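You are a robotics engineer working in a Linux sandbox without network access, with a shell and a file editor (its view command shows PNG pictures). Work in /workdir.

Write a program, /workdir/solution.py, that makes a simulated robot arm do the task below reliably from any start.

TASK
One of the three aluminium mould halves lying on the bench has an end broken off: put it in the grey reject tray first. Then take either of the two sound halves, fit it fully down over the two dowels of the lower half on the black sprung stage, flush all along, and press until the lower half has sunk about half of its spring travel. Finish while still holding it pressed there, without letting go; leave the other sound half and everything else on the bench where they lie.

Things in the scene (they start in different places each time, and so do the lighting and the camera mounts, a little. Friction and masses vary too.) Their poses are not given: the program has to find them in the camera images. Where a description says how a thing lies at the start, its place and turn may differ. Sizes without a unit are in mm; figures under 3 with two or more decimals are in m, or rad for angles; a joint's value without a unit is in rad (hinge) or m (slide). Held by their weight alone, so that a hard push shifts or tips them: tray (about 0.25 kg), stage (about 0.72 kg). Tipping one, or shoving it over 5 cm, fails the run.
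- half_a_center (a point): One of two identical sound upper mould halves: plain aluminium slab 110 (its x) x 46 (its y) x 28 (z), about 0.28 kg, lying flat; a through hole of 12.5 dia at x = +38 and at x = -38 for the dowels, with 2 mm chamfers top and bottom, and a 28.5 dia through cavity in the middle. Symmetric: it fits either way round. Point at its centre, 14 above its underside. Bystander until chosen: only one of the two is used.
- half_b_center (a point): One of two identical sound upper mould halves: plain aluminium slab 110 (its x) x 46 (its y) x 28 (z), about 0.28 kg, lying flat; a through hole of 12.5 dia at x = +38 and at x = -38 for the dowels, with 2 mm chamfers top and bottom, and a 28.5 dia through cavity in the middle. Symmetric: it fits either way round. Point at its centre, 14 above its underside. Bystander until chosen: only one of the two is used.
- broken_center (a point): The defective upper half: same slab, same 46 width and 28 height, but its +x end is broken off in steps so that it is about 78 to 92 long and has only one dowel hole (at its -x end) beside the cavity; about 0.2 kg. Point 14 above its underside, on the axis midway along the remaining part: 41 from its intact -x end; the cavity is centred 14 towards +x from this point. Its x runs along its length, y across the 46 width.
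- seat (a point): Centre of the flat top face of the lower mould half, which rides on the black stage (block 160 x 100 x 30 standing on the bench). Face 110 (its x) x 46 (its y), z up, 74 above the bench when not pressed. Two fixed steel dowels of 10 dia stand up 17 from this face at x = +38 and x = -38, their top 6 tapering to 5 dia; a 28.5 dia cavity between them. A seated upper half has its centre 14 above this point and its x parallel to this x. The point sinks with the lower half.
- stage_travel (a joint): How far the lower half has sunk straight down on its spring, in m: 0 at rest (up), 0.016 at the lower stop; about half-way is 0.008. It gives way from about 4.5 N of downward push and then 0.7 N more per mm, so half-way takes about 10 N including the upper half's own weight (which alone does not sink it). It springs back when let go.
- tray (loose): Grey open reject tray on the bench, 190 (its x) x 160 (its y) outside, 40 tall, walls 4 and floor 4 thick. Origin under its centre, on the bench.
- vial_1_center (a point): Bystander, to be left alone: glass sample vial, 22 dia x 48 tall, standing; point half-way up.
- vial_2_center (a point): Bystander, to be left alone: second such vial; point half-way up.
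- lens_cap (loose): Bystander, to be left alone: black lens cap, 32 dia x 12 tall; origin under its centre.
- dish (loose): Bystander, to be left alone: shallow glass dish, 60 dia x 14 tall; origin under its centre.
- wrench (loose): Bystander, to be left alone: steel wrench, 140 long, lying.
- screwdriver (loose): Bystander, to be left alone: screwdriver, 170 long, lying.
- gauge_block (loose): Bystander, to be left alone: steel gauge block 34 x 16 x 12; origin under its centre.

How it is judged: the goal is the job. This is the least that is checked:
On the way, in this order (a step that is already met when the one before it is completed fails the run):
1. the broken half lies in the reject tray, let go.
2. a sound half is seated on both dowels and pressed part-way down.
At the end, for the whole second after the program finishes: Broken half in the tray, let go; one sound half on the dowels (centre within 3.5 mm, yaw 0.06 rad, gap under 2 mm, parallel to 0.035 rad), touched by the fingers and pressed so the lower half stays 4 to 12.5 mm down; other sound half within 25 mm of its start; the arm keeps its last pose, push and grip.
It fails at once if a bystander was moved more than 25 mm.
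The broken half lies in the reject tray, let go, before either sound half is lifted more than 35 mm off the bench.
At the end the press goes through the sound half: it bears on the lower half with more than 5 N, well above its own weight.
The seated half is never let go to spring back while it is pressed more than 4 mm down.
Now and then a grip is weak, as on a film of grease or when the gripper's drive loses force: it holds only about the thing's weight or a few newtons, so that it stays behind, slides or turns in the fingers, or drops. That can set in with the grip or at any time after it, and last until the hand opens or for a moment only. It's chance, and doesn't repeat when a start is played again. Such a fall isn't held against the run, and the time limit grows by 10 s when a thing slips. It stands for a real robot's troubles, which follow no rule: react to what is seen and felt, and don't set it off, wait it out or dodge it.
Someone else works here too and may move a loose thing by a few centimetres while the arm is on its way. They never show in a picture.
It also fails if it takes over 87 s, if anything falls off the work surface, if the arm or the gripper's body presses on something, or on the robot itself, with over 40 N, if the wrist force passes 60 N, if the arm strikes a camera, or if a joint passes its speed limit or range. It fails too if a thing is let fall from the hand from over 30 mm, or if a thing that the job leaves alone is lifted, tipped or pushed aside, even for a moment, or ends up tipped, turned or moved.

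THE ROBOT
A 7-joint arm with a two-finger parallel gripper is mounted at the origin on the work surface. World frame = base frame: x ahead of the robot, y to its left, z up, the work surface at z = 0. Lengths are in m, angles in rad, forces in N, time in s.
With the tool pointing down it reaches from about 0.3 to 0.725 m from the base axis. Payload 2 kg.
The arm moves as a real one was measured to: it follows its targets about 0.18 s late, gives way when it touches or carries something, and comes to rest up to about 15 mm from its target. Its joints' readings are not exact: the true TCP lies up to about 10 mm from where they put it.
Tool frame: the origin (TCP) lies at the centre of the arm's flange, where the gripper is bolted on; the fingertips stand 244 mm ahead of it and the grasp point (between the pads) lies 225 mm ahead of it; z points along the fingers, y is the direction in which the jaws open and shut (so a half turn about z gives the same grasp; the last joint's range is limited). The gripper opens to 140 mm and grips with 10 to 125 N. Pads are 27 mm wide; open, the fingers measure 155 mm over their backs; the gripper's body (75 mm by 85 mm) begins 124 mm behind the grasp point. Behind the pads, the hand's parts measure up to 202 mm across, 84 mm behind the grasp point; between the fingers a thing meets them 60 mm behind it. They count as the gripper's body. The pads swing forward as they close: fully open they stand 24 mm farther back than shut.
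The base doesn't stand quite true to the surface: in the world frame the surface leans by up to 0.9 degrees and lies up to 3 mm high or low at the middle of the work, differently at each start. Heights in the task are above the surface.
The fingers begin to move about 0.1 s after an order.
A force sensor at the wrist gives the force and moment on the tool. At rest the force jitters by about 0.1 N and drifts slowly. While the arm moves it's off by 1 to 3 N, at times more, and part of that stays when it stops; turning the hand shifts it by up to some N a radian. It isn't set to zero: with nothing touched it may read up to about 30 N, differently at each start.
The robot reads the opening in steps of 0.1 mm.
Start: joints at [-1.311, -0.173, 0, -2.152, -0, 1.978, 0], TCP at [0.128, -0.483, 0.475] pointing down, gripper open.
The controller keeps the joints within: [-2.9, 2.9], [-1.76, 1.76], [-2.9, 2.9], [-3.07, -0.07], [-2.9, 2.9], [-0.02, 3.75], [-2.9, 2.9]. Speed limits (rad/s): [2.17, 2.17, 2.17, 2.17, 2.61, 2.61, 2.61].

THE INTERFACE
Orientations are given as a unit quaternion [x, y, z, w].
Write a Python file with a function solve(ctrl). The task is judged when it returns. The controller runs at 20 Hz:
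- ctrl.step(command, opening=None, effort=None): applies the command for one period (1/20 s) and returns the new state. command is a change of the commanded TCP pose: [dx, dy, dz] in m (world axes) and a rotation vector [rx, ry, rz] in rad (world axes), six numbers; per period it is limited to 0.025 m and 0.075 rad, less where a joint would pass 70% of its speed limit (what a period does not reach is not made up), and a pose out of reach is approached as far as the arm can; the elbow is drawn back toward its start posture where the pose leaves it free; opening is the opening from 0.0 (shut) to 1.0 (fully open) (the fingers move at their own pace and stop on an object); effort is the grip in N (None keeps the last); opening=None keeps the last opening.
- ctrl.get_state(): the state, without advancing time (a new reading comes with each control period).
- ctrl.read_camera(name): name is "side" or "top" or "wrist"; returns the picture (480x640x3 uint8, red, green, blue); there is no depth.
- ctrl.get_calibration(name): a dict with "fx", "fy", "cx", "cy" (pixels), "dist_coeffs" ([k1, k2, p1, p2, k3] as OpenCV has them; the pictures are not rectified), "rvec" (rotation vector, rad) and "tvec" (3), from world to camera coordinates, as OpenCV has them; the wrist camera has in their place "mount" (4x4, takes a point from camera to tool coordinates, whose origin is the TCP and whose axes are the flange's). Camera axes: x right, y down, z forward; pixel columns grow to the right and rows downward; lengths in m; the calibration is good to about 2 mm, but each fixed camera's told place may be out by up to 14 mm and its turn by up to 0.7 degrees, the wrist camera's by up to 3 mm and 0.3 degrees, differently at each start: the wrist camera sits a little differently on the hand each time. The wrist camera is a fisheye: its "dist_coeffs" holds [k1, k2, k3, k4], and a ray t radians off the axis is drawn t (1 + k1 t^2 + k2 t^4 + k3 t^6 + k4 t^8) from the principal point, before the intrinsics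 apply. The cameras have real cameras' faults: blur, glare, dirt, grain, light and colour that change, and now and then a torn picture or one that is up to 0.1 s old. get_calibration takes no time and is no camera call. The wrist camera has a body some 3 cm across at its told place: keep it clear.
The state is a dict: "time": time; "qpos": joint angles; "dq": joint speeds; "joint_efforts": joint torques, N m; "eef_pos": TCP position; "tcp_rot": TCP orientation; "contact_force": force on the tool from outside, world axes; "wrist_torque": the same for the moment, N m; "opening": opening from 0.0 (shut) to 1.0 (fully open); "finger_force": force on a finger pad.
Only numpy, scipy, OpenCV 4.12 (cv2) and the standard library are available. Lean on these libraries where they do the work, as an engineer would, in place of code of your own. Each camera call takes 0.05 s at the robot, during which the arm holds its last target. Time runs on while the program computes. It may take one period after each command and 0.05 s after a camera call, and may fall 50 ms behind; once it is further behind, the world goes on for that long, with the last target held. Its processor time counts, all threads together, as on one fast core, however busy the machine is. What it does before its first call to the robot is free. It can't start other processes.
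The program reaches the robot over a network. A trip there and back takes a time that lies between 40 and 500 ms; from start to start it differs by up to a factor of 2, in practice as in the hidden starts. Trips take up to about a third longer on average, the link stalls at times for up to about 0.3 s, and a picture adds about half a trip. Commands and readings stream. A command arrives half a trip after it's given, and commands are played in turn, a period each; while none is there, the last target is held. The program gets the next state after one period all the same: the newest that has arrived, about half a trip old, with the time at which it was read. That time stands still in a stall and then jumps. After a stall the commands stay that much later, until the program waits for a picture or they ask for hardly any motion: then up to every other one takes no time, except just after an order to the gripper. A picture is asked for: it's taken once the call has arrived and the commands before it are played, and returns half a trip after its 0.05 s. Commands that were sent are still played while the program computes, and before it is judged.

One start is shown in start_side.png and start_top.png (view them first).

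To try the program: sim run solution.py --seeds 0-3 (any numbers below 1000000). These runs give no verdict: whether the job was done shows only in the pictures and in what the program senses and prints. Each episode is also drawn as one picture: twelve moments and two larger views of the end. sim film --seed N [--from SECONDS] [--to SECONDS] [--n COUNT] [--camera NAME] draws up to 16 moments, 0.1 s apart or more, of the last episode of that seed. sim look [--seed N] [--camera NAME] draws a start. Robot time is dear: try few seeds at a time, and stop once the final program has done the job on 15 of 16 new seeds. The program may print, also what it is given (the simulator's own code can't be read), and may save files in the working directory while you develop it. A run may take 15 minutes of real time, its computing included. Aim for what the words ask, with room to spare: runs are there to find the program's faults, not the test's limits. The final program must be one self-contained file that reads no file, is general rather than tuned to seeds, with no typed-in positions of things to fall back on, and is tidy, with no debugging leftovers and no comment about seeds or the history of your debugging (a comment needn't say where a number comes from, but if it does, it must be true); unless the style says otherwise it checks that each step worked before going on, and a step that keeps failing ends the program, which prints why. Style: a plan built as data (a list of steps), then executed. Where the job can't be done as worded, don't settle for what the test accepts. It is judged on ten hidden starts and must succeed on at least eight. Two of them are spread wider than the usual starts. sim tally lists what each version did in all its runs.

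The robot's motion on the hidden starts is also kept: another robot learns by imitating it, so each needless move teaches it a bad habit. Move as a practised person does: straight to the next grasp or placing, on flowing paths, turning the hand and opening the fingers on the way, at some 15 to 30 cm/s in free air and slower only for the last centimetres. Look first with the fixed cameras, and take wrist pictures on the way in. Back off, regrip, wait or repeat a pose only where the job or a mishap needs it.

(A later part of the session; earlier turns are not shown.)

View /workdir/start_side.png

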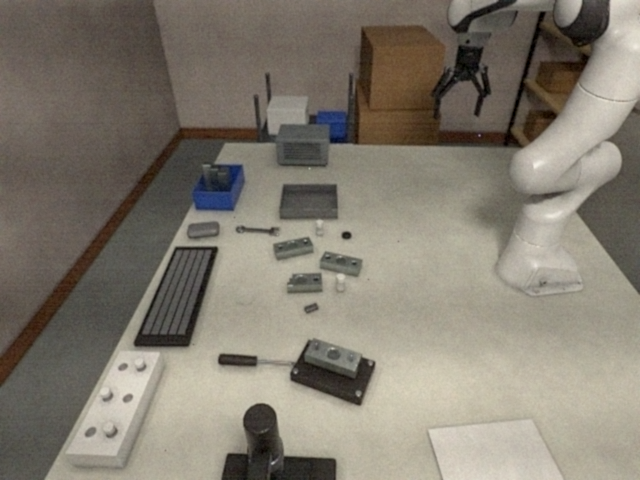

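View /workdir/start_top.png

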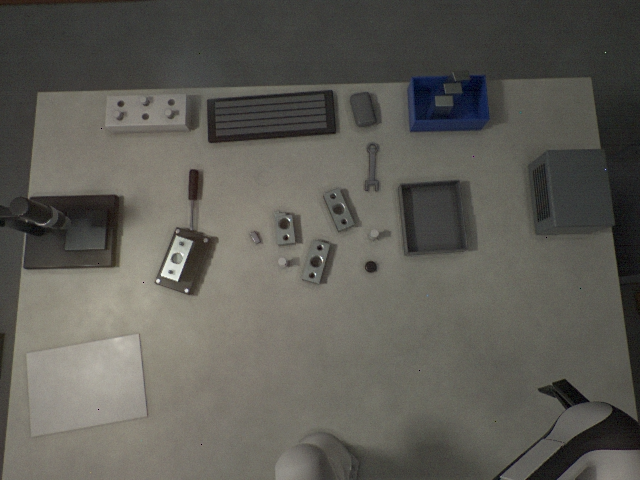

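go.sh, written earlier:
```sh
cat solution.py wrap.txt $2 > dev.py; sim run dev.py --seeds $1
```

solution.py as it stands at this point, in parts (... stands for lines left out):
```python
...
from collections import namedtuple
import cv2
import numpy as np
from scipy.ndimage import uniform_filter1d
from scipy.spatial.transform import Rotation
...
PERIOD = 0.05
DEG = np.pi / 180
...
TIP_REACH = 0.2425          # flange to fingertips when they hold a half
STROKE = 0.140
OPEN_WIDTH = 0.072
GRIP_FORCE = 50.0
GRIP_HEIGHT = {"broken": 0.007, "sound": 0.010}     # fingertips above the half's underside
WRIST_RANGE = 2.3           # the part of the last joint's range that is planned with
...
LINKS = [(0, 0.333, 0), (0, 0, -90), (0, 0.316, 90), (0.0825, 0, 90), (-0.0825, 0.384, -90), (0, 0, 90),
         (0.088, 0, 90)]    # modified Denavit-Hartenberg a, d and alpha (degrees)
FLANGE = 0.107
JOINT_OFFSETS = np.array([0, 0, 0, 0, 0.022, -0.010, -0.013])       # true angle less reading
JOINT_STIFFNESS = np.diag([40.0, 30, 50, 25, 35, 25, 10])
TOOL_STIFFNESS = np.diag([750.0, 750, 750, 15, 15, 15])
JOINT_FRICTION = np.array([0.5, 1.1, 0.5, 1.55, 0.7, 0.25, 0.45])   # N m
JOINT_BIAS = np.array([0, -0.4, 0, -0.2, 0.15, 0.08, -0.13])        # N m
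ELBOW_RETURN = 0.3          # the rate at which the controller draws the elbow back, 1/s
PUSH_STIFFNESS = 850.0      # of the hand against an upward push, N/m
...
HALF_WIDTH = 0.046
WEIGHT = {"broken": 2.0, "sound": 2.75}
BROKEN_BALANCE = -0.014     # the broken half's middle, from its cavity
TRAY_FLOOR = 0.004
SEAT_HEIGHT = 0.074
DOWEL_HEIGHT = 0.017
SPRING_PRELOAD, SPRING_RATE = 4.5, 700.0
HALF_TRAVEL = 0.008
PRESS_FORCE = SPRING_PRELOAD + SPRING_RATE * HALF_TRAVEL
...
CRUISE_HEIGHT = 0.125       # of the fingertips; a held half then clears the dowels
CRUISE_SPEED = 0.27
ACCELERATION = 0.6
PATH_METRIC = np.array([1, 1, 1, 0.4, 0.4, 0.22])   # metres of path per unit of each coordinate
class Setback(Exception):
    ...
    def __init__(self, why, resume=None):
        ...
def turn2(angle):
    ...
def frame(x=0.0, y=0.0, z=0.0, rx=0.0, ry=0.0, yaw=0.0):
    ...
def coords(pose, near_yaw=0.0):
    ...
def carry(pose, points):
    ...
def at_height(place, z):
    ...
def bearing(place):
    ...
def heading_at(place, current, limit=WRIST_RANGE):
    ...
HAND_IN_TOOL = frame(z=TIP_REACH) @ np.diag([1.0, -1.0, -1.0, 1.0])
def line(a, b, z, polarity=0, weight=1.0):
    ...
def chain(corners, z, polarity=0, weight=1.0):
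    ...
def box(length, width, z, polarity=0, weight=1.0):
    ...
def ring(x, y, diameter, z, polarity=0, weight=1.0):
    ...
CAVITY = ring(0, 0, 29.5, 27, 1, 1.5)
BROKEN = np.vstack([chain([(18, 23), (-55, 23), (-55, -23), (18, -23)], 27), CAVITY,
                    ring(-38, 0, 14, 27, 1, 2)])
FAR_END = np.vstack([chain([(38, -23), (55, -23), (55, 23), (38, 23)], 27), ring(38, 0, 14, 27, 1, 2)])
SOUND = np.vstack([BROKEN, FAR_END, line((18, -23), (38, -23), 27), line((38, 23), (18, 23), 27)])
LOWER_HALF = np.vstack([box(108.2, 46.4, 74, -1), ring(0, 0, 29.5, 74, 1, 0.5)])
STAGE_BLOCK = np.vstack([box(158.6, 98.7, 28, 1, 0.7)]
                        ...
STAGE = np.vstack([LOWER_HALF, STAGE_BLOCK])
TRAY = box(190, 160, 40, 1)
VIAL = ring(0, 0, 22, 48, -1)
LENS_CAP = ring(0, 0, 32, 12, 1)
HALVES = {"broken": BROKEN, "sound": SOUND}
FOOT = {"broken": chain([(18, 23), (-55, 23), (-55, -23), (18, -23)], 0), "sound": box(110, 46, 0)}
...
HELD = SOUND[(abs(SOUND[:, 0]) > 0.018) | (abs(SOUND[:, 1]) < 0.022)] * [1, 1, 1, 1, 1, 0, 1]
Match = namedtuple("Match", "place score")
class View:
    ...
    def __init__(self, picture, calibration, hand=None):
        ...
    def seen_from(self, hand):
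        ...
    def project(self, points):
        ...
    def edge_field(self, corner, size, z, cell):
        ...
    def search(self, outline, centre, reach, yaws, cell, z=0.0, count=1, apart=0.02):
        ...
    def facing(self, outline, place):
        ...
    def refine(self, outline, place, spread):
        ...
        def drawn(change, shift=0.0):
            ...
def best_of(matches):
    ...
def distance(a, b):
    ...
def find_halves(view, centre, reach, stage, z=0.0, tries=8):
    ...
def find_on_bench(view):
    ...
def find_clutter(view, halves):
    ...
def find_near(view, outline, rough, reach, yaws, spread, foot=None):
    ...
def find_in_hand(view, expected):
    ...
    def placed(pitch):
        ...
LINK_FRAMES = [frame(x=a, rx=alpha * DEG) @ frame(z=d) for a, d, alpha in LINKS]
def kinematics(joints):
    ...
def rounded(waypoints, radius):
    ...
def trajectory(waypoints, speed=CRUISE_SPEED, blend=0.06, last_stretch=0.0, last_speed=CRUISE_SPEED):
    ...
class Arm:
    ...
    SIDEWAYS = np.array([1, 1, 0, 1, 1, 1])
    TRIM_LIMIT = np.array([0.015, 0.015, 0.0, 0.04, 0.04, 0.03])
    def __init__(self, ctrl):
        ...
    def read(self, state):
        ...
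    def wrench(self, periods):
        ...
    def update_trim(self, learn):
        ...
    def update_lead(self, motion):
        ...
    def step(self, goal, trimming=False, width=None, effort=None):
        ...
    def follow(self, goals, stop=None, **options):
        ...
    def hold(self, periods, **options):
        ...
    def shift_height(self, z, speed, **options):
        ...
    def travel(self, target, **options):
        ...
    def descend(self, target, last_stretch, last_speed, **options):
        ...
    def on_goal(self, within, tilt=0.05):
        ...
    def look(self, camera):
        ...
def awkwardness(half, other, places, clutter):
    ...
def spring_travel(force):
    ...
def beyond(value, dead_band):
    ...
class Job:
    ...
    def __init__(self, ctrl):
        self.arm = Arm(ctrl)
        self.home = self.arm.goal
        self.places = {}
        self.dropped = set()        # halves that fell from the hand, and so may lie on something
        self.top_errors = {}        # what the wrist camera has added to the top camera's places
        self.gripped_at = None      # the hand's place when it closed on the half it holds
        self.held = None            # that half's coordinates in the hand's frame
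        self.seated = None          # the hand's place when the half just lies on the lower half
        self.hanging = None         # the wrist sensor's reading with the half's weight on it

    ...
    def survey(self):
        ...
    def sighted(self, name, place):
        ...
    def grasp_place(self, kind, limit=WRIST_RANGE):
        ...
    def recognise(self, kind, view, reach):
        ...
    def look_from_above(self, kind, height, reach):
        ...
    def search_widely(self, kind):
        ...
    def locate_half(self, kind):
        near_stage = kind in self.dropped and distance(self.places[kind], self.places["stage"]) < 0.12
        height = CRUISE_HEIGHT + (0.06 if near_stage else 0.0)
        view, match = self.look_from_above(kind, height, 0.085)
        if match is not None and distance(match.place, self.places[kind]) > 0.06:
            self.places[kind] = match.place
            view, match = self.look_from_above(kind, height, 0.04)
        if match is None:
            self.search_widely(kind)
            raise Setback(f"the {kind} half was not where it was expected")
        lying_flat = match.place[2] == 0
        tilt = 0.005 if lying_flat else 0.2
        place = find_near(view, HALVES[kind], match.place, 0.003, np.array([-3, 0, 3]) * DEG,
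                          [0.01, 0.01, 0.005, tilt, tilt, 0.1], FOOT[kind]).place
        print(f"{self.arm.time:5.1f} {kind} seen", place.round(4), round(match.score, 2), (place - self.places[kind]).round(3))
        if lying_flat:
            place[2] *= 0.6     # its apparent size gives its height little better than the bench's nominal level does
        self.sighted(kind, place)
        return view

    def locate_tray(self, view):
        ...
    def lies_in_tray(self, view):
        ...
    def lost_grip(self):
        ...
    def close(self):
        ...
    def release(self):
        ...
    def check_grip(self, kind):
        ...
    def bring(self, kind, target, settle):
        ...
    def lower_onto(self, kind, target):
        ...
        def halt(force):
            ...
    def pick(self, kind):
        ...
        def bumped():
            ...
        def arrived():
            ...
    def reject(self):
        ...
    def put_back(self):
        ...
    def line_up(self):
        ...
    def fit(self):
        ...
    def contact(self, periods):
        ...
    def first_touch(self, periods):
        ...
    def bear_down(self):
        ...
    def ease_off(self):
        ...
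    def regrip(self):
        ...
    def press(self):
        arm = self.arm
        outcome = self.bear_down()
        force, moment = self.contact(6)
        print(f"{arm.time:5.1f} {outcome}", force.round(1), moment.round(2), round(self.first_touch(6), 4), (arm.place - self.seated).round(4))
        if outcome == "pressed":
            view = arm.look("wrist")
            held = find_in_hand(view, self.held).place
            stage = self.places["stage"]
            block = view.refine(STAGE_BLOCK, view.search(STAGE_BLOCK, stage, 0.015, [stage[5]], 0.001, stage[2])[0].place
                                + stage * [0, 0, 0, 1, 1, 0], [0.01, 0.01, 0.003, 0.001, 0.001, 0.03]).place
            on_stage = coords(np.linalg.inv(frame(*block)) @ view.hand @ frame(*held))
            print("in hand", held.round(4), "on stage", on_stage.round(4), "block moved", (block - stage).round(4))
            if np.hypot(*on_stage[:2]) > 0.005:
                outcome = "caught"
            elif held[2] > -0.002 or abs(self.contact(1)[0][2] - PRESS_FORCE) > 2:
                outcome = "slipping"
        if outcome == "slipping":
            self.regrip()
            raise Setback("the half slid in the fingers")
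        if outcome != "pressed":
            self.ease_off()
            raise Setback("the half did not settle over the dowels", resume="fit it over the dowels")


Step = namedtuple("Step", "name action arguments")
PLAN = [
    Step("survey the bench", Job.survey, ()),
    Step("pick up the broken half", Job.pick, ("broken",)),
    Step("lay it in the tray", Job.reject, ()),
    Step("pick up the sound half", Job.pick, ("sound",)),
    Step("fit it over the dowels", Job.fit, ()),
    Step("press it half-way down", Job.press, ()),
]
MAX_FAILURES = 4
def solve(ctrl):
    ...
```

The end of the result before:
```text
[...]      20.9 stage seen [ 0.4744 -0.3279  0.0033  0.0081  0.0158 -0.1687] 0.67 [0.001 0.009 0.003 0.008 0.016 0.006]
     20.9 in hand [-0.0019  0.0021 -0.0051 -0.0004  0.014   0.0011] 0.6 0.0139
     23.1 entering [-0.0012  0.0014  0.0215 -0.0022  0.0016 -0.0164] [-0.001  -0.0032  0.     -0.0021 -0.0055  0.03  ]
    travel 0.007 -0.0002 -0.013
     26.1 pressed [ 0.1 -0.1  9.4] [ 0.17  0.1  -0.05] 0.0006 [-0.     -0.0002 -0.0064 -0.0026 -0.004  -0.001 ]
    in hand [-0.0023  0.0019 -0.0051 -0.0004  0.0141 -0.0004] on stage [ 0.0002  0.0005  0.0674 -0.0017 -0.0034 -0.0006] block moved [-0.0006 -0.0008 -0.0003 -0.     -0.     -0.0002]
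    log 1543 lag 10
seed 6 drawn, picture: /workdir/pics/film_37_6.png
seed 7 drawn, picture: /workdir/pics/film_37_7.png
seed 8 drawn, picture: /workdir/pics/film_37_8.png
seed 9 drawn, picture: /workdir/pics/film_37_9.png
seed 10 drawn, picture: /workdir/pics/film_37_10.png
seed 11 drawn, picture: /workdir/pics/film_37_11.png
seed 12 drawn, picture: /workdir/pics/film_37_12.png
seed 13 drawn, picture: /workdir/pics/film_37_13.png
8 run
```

```bash
cd /workdir; python3 - <<'E'
s=open('solution.py').read()
def rep(a,b):
    global s
    assert a in s,a
    s=s.replace(a,b)
rep('''        if lying_flat:
            place[2] *= 0.6     # its apparent size gives its height little better than the bench's nominal level does
''','''        if lying_flat:      # one apparent size is a rough guide to height, so pool them with the nominal level
            self.bench_levels.append(place[2])
            place[2] = np.sum(self.bench_levels) / (len(self.bench_levels) + 0.6)
''')
rep('''        self.gripped_at = None ''','''        self.bench_levels = []      # the bench's height, as judged from each half seen on it
        self.gripped_at = None ''')
rep('held[2] > -0.002','held[2] > max(-0.003, self.held[2] + 0.003)')
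open('solution.py','w').write(s)
E
cat > inj.txt <<'E'
SC={'40720':'A','67477':'B','53322':'C','11450':'D','42355':'E','40066':'F','29056':'G','1543':'H'}
_st=Rec.step
def step(s,cmd,opening=None,effort=None):
    if not hasattr(s,'sc'):
        s.sc=SC['%d'%(abs(s.c.get_calibration('top')['tvec'][0])*1e6)]; s.done=False; s.n=0; s.grips=0; s.closed=False; s.t=None; print('scenario',s.sc)
    j=s.job; a=j.arm
    if opening is not None:
        if opening==0 and not s.closed: s.grips+=1; s.n=0
        s.closed=opening==0
        if not s.closed: s.t=None
    s.n+=1
    if not s.done and s.closed and a.load!=0:
        g=a.goal; P=j.places; sc=s.sc
        fire={'A':s.grips==1,'B':s.grips==1 and distance(g,P['broken'])>.07,'C':s.grips==1 and distance(g,P['tray'])<.11,
          'D':s.grips==2 and distance(g,P['sound'])>.12,'E':s.grips==2 and j.seated is not None,
          'F':j.seated is not None and g[2]<j.seated[2]+.026,'G':j.seated is not None and a.load>2,'H':s.grips==1 and distance(g,P['tray'])<.02}[sc]
        if fire: s.done=True; s.t=0; opening=.335 if sc=='G' else .38; print('inject',a.time)
    elif s.t is not None and s.sc!='G':
        s.t+=1
        if s.t==(16 if s.sc=='A' else 8): opening=0.0
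    return _st(s,cmd,opening,effort)
Rec.step=step
E
sh go.sh 6-13 inj.txt | grep -v 'peaks\|drawn'
```

```text
seed 6: ran (33.42 s, 0.68 s of it while the program computed)
  printed:
    scenario A
      4.9 broken seen [ 0.6939  0.0979  0.0106 -0.0003  0.0002  4.1584] 0.7 [ 0.008 -0.     0.011 -0.     0.    -0.03 ]
      7.4 gripped 0.0436 54 [ 0.0151  0.     -0.007  -0.     -0.0048 -0.    ] [ 0.0004  0.001   0.0001  0.0038 -0.0024  0.0046]
    inject 7.3667
      8.6 s  lay it in the tray: the broken half slipped out of the hand
     10.2 broken seen [0.6956 0.097  0.009  0.0002 0.0002 4.1643] 0.72 [-0.001  0.041  0.009  0.     0.     6.214]
     13.0 gripped 0.0435 54 [ 0.0142 -0.     -0.008  -0.      0.0002 -0.    ] [ 0.0006 -0.0002  0.001  -0.0028 -0.0042  0.0016]
     16.2 tray seen [ 0.5936 -0.3086  0.0035  0.0028  0.0027 -0.0793] 0.67 [ 0.005  0.001  0.003  0.003  0.003 -0.01 ]
     17.9 landed 0.0002 -0.1
     21.3 sound seen [ 0.4914 -0.0205 -0.0009 -0.0002 -0.0002  2.0817] 0.71 [ 0.009  0.001 -0.001 -0.    -0.    -0.013]
     23.4 gripped 0.0436 53 [ 0.0009 -0.     -0.0104 -0.     -0.0025 -0.    ] [ 0.0001  0.001   0.0004  0.0034 -0.0016  0.0004]
     26.5 stage seen [ 0.5456  0.2982  0.0087 -0.0041 -0.011  -0.0897] 0.67 [ 0.002  0.001  0.009 -0.004 -0.011 -0.02 ]
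     26.5 in hand [-0.0004  0.001  -0.0066 -0.0002 -0.0111  0.0012] 0.68 -0.0112
     28.9 entering [-0.0011 -0.0008  0.018  -0.0013 -0.0017 -0.0065] [-0.0032  0.006   0.      0.0205  0.0077 -0.0028]
    travel 0.0071 0.0001 -0.021
     31.6 pressed [-0.9 -0.7  9.4] [0.08 0.2  0.08] 0.0012 [-0.0002  0.0016 -0.0059  0.0064  0.004  -0.0257]
    in hand [-0.0026  0.0012 -0.0049  0.0003  0.0494 -0.0002] on stage [-0.0012  0.0002  0.0702  0.0072  0.0675 -0.0301] block moved [-0.0013  0.0018 -0.0003  0.      0.0001  0.0014]
    log 40720 lag 9
seed 7: ran (33.49 s, 0.78 s of it while the program computed)
  printed:
    scenario B
      4.3 broken seen [ 0.6017 -0.0837  0.0098  0.0002 -0.      2.4654] 0.63 [ 0.004 -0.004  0.01   0.    -0.     0.022]
      6.7 gripped 0.0436 53 [-0.0165  0.     -0.008   0.      0.0107  0.    ] [ 0.0009 -0.0029  0.0012 -0.0144 -0.002  -0.0025]
    inject 7.6083
      8.5 s  lay it in the tray: the broken half slipped out of the hand
     10.2 broken seen [ 0.6112  0.0669  0.0097 -0.0001  0.0001  2.5871] 0.67 [ 0.002 -0.026  0.01  -0.     0.     2.864]
     13.4 gripped 0.0435 53 [-0.0155 -0.     -0.0093 -0.      0.0022  0.    ] [ 0.0028  0.0016  0.0023  0.0049 -0.0057 -0.0194]
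     15.9 tray seen [ 0.6343  0.2571 -0.0002  0.0018 -0.0017  0.1745] 0.63 [ 0.018  0.009 -0.     0.002 -0.002  0.035]
     17.6 landed 0.0021 7.2
     20.8 sound seen [ 0.5284  0.0043  0.0034 -0.0019  0.0017  3.954 ] 0.87 [ 0.002  0.     0.003 -0.002  0.002  3.116]
     23.2 gripped 0.0433 54 [-0.002   0.     -0.0113  0.      0.0057  0.    ] [ 0.0017  0.001   0.0013  0.0017 -0.0028 -0.0064]
     26.4 stage seen [ 0.4155 -0.2852  0.0003  0.0124 -0.0062 -0.1919] 0.62 [-0.002 -0.001  0.     0.012 -0.006 -0.017]
     26.4 in hand [-0.0007 -0.0004 -0.0118  0.0002 -0.01    0.0088] 0.66 -0.0101
     28.7 entering [-0.0009  0.0004  0.0209 -0.0005 -0.0025  0.0049] [-0.0014 -0.0032  0.     -0.0048  0.002   0.0046]
    travel 0.0069 -0.0006 -0.016
     31.6 pressed [0.1 0.4 9.6] [0.22 0.11 0.  ] 0.0008 [ 0.     -0.0012 -0.0064 -0.0038  0.0007  0.005 ]
    in hand [-0.001  -0.0003 -0.0108  0.0002 -0.01    0.0075] on stage [ 0.0004 -0.0009  0.069  -0.0037  0.0001  0.0029] block moved [-0.0006 -0.0004 -0.0007  0.     -0.      0.0008]
    log 67477 lag 9
seed 8: ran (39.97 s, 1.17 s of it while the program computed)
  printed:
    scenario C
      4.5 broken seen [ 0.5911 -0.0066  0.002   0.0003  0.0001  2.7139] 0.85 [ 0.011  0.017  0.002  0.     0.    -0.009]
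      7.0 gripped 0.0438 53 [-0.0164  0.     -0.0079  0.      0.0097 -0.    ] [ 0.0015 -0.0024  0.0011 -0.0141 -0.004   0.0037]
    inject 8.625
      9.5 s  lay it in the tray: the broken half slipped out of the hand
     12.8 s  pick up the broken half: the broken half was not where it was expected
     15.2 broken seen [ 0.4679 -0.2197  0.0042 -0.0011  0.0008  3.8321] 0.7 [ 0.001 -0.001  0.004 -0.001  0.001 -0.008]
     17.9 gripped 0.0437 53 [-0.0152  0.     -0.0078  0.      0.0036 -0.    ] [ 0.0014  0.0002  0.0008  0.0008 -0.0023  0.0024]
     20.0 tray seen [ 0.5059 -0.3554 -0.0066  0.0128  0.0227 -0.0652] 0.78 [ 0.008  0.009 -0.007  0.013  0.023  0.005]
     21.8 landed 0.0006 -0.3
     25.5 sound seen [ 0.4432 -0.0217  0.0015  0.0006 -0.0004  0.8114] 0.68 [ 0.001  0.008  0.001  0.001 -0.    -0.026]
     28.3 gripped 0.0436 53 [-0.0007  0.     -0.0107  0.      0.0003 -0.    ] [ 0.0011 -0.0001  0.0007  0.0005 -0.0009  0.0188]
     31.2 stage seen [ 0.4807  0.2232  0.0025 -0.0034 -0.0041  0.1975] 0.65 [-0.007 -0.003  0.002 -0.003 -0.004 -0.012]
     31.2 in hand [-0.0009 -0.0005 -0.0094  0.0003  0.0008 -0.0007] 0.6 0.0007
     34.3 entering [-0.0006 -0.0001  0.0191 -0.0011 -0.0007 -0.0033] [-0.0029  0.0078  0.      0.0243  0.0095 -0.0079]
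    travel 0.0069 -0.0 0.023
     38.0 pressed [-1.5 -0.6  9.4] [ 0.06 -0.21  0.04] 0.0033 [-0.0008  0.0014 -0.0037 -0.0022  0.0163 -0.01  ]
    in hand [-0.0009 -0.0006 -0.0098  0.0003  0.0008 -0.0014] on stage [ 0.0002 -0.0007  0.0698  0.0013  0.0145 -0.0134] block moved [-0.0012  0.002  -0.0008 -0.      0.0001  0.0028]
    log 53322 lag 10
seed 9: ran (42.74 s, 1.22 s of it while the program computed)
  printed:
    scenario D
      4.5 broken seen [ 0.6996  0.0136  0.0026 -0.0004  0.0025  1.9204] 0.8 [-0.026 -0.02   0.003 -0.     0.003  0.035]
      6.9 gripped 0.0438 52 [-0.0126  0.     -0.0081 -0.     -0.0028  0.    ] [-0.001   0.0011  0.001   0.0042 -0.0023 -0.0087]
      9.7 tray seen [ 0.5485  0.2887 -0.007  -0.0048 -0.001   0.2127] 0.7 [-0.012  0.009 -0.007 -0.005 -0.001  0.003]
     11.3 landed -0.0008 -0.2
     14.4 sound seen [ 0.4547  0.0709 -0.0021  0.0006 -0.0006  0.7136] 0.74 [-0.013 -0.005 -0.002  0.001 -0.001  0.015]
     16.8 gripped 0.0437 53 [-0.0011  0.     -0.0109  0.      0.0018 -0.    ] [ 0.0015 -0.0001  0.0009  0.0008 -0.0029  0.0016]
    inject 17.8167
     18.7 s  fit it over the dowels: the sound half slipped out of the hand
     25.9 s  pick up the sound half: the sound half was not where it was expected
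     30.0 sound seen [ 0.5443 -0.0461 -0.0135 -0.0004  0.0002  3.7704] 0.64 [ 0.002 -0.008 -0.043 -0.     0.     0.07 ]
     32.9 gripped 0.0449 52 [-0.0022  0.     -0.0177  0.      0.0076  0.    ] [ 0.0052 -0.0037  0.0078 -0.0095 -0.0157 -0.0028]
     35.8 stage seen [ 0.5785 -0.3734  0.0054 -0.0024  0.0164  0.1912] 0.57 [ 0.002 -0.     0.005 -0.002  0.016 -0.018]
     35.8 in hand [-0.0039 -0.0024 -0.0203  0.0004  0.0754 -0.0147] 0.47 0.0219
     38.2 entering [-0.0001  0.002   0.0181  0.0034 -0.0037 -0.0174] [ 0.0023  0.006   0.      0.0291 -0.0237  0.0231]
    travel 0.007 0.0018 0.02
     40.9 pressed [0.1 0.2 8.7] [-0.05 -0.19  0.  ] 0.0028 [ 0.0042  0.0025 -0.0032  0.0057 -0.0244 -0.0093]
    in hand [-0.0098  0.0007 -0.0086  0.0004  0.1756 -0.0005] on stage [-0.0016  0.0044  0.0824  0.0016  0.0738  0.0044] block moved [-0.0005  0.0002 -0.0011 -0.      0.      0.0008]
    log 11450 lag 8
seed 10: ran (39.27 s, 0.74 s of it while the program computed)
  printed:
    scenario E
      4.4 broken seen [0.5226 0.0728 0.0046 0.0005 0.     1.5151] 0.82 [ 0.003 -0.003  0.005  0.001  0.    -0.021]
      7.2 gripped 0.044 51 [-0.0136 -0.     -0.0064 -0.      0.0094 -0.    ] [ 0.0018  0.0004 -0.0005 -0.0092 -0.0058  0.0002]
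      8.2 s  lay it in the tray: the broken half slipped out of the hand
     10.2 broken seen [0.5211 0.0737 0.0083 0.0013 0.     1.509 ] 0.78 [-0.003  0.012  0.008  0.001  0.     3.133]
     12.7 gripped 0.0437 53 [-0.0129 -0.     -0.0077 -0.     -0.0004  0.    ] [ 0.0011  0.001   0.0006  0.0015 -0.0034 -0.0035]
     15.8 tray seen [ 0.5961 -0.3469 -0.006  -0.001   0.0026  0.1786] 0.68 [ 0.013 -0.02  -0.006 -0.001  0.003  0.004]
     17.6 landed 0.0002 -0.4
     21.1 sound seen [ 0.651  -0.0227 -0.002  -0.0004  0.0027  3.2474] 0.73 [ 0.007 -0.005 -0.002 -0.     0.003 -0.034]
     23.4 gripped 0.0435 55 [-0.0007  0.     -0.0115  0.      0.0046  0.    ] [ 0.0007 -0.0003  0.0015 -0.0041 -0.0023 -0.001 ]
     26.2 stage seen [ 0.4847  0.223   0.0045  0.0023 -0.0013 -0.2471] 0.68 [-0.004 -0.     0.004  0.002 -0.001 -0.003]
     26.2 in hand [ 0.0006 -0.0012 -0.0119  0.0006  0.0004 -0.0202] 0.57 0.0004
     28.7 entering [-0.0012  0.0009  0.0201  0.0026 -0.0011 -0.0096] [-0.0033  0.009   0.      0.0304  0.0097 -0.0018]
    travel 0.0071 0.0043 -0.005
     31.5 pressed [ 0.1 -0.5  7.9] [-0.22  0.09  0.04] -0.0049 [ 0.001   0.0021 -0.0097  0.0058 -0.0038 -0.0119]
    in hand [-0.0007 -0.0018 -0.005   0.0004  0.0005  0.0018] on stage [-0.0001  0.0007  0.0707  0.0061 -0.0018  0.0073] block moved [-0.0004  0.0011 -0.0004  0.      0.0001  0.0024]
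     35.1 s  press it half-way down: the half slid in the fingers
    travel 0.0071 0.0001 -0.012
     37.4 pressed [-0.3  0.1  9.4] [-0.22  0.17  0.  ] -0.0024 [ 0.0008  0.0028 -0.0093  0.0071 -0.002  -0.0154]
    in hand [-0.0009 -0.0018 -0.0081  0.0004  0.0005  0.002 ] on stage [-0.0006  0.0012  0.0687  0.0072 -0.      0.0015] block moved [-0.0005  0.0013 -0.0004  0.      0.0001  0.0052]
    log 42355 lag 9
seed 11: ran (33.12 s, 0.83 s of it while the program computed)
  printed:
    scenario F
      3.3 broken seen [ 0.4501 -0.1947 -0.0014  0.0002  0.0002  5.281 ] 0.67 [ 0.022 -0.005 -0.001  0.     0.    -0.025]
      6.1 gripped 0.0439 52 [ 0.0132 -0.     -0.0065 -0.      0.0017  0.    ] [ 0.002   0.0003 -0.0005 -0.0001 -0.0024 -0.003 ]
      8.4 tray seen [ 0.3911 -0.3609 -0.0053 -0.0007  0.0024 -0.1502] 0.55 [ 0.018  0.003 -0.005 -0.001  0.002  0.024]
     10.1 landed 0.0009 0.4
     13.1 sound seen [ 0.425  -0.0747  0.0032  0.0004 -0.      5.1067] 0.7 [ 0.021  0.001  0.003  0.    -0.     3.082]
     15.5 gripped 0.0435 52 [-0.0006 -0.     -0.0106  0.      0.0036 -0.    ] [ 0.0007 -0.0003  0.0006 -0.0031 -0.0011  0.0058]
     18.5 stage seen [ 0.4524  0.2007 -0.0035 -0.0063 -0.0107 -0.3297] 0.63 [ 0.001  0.001 -0.004 -0.006 -0.011 -0.016]
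     18.5 in hand [ 0.0045  0.0013 -0.0135  0.0002 -0.0066  0.0002] 0.64 -0.0067
    inject 20.0333
     20.5 entering [-0.0016  0.0027  0.0225  0.013   0.0017  0.0005] [ 0.0022 -0.0038  0.     -0.0194 -0.014   0.0054]
     20.9 s  press it half-way down: the sound half slipped out of the hand
     22.4 sound seen [ 0.4474  0.1993  0.0768 -0.0475  0.0887  5.951 ] 0.86 [-0.001 -0.004  0.077 -0.048  0.089  6.271]
     24.8 gripped 0.0432 54 [ 0.0007 -0.     -0.0098 -0.      0.0673 -0.    ] [-0.0004  0.0009 -0.0002  0.0038  0.0004  0.0071]
     26.4 stage seen [ 0.4526  0.2008 -0.0039 -0.0027 -0.0126 -0.3299] 0.66 [ 0.     0.    -0.     0.004 -0.002 -0.   ]
     26.4 in hand [ 0.0044  0.0015 -0.0216  0.     -0.0142  0.0036] 0.62 -0.0143
     28.6 entering [-0.0007 -0.0001  0.0194  0.0021 -0.0006  0.0064] [-0.0001  0.0021  0.     -0.0028 -0.0058 -0.0062]
    travel 0.007 -0.0007 -0.02
     31.3 pressed [-0.1 -0.5  9.6] [-0.29  0.3  -0.  ] 0.0019 [ 0.0002  0.0011 -0.0055  0.0027 -0.0003  0.0073]
    in hand [ 0.0042  0.0013 -0.0215 -0.0001 -0.0142 -0.0005] on stage [0.0001 0.0012 0.0681 0.0025 0.0009 0.0038] block moved [-0.0007  0.0001  0.      0.      0.     -0.0007]
    log 40066 lag 8
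seed 12: ran (36.97 s, 0.82 s of it while the program computed)
  printed:
    scenario G
      4.6 broken seen [0.5971 0.0851 0.0078 0.0006 0.0001 1.6927] 0.87 [ 0.001 -0.009  0.008  0.001  0.     0.017]
      6.9 gripped 0.0437 53 [-0.0168 -0.     -0.006  -0.      0.0164  0.    ] [ 0.0015 -0.0025 -0.0007 -0.0152 -0.0058 -0.0061]
     10.1 tray seen [ 0.4823 -0.355   0.0077  0.0035 -0.0146  0.0195] 0.57 [ 0.005 -0.024  0.008  0.004 -0.015  0.02 ]
     11.8 landed 0.0024 7.0
     15.4 sound seen [ 0.4299 -0.018   0.0028 -0.0005 -0.0004  0.295 ] 0.78 [-0.    -0.01   0.003 -0.001 -0.     0.016]
     17.7 gripped 0.0435 51 [-0.0009  0.     -0.0111 -0.      0.0028 -0.    ] [ 0.001  -0.0002  0.0011  0.0039 -0.002   0.0189]
     18.5 s  fit it over the dowels: the sound half slipped out of the hand
     20.0 sound seen [ 0.4296 -0.0184  0.0027 -0.0003 -0.0005  0.3158] 0.75 [-0.001 -0.     0.003 -0.    -0.    -0.   ]
     22.4 gripped 0.0434 52 [-0.0013  0.     -0.0109 -0.      0.0019 -0.    ] [ 0.0013  0.0002  0.0009  0.0023 -0.0016  0.0018]
     25.3 stage seen [ 0.5582  0.2615  0.0047 -0.0147 -0.0123  0.1484] 0.72 [ 0.001 -0.001  0.005 -0.015 -0.012  0.009]
     25.3 in hand [ 0.0008 -0.0004 -0.01   -0.0001 -0.0048 -0.004 ] 0.55 -0.0049
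     27.5 entering [-0.0008 -0.0013  0.0199 -0.0026 -0.003   0.0004] [-0.0011  0.0011  0.      0.0005 -0.0027  0.0015]
    inject 28.9833
     29.4 slipping [-0.4  1.1  5.3] [ 0.27  0.3  -0.06] -0.0042 [-0.0014 -0.0006 -0.0053 -0.0094 -0.0031  0.0039]
     32.6 s  press it half-way down: the half slid in the fingers
    travel 0.0072 -0.0004 -0.013
     35.0 pressed [0.9 0.7 9.6] [ 0.15  0.14 -0.02] -0.0006 [ 0.0025 -0.0019 -0.0078 -0.015  -0.0005 -0.0047]
    in hand [-0.0039 -0.0003 -0.0114  0.0003 -0.0047 -0.0024] on stage [-0.0004 -0.0008  0.0673 -0.0146  0.002   0.002 ] block moved [-0.0019 -0.0018 -0.0009  0.     -0.     -0.005 ]
    log 29056 lag 9
seed 13: ran (52.63 s, 2.61 s of it while the program computed)
  printed:
    scenario H
      4.6 broken seen [ 0.658  -0.0412  0.0073 -0.0032  0.0005  5.8688] 0.69 [-0.026 -0.039  0.007 -0.003  0.001  0.004]
      7.0 gripped 0.0436 54 [ 0.0152  0.     -0.0077 -0.      0.0005  0.    ] [-0.001   0.0006  0.0007  0.0002 -0.0016 -0.0115]
    inject 9.05
     10.1 tray seen [ 0.4331  0.2879 -0.0019  0.0095  0.0039 -0.2664] 0.85 [-0.013 -0.012 -0.002  0.01   0.004 -0.022]
     10.1 s  lay it in the tray: the broken half slipped out of the hand
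     17.6 s  pick up the broken half: cannot find the broken half
     28.9 s  pick up the broken half: cannot find the broken half
     40.0 s  pick up the broken half: cannot find the broken half
     51.0 s  pick up the broken half: cannot find the broken half
    Giving up: could not pick up the broken half.
    log 1543 lag 9
8 run
```

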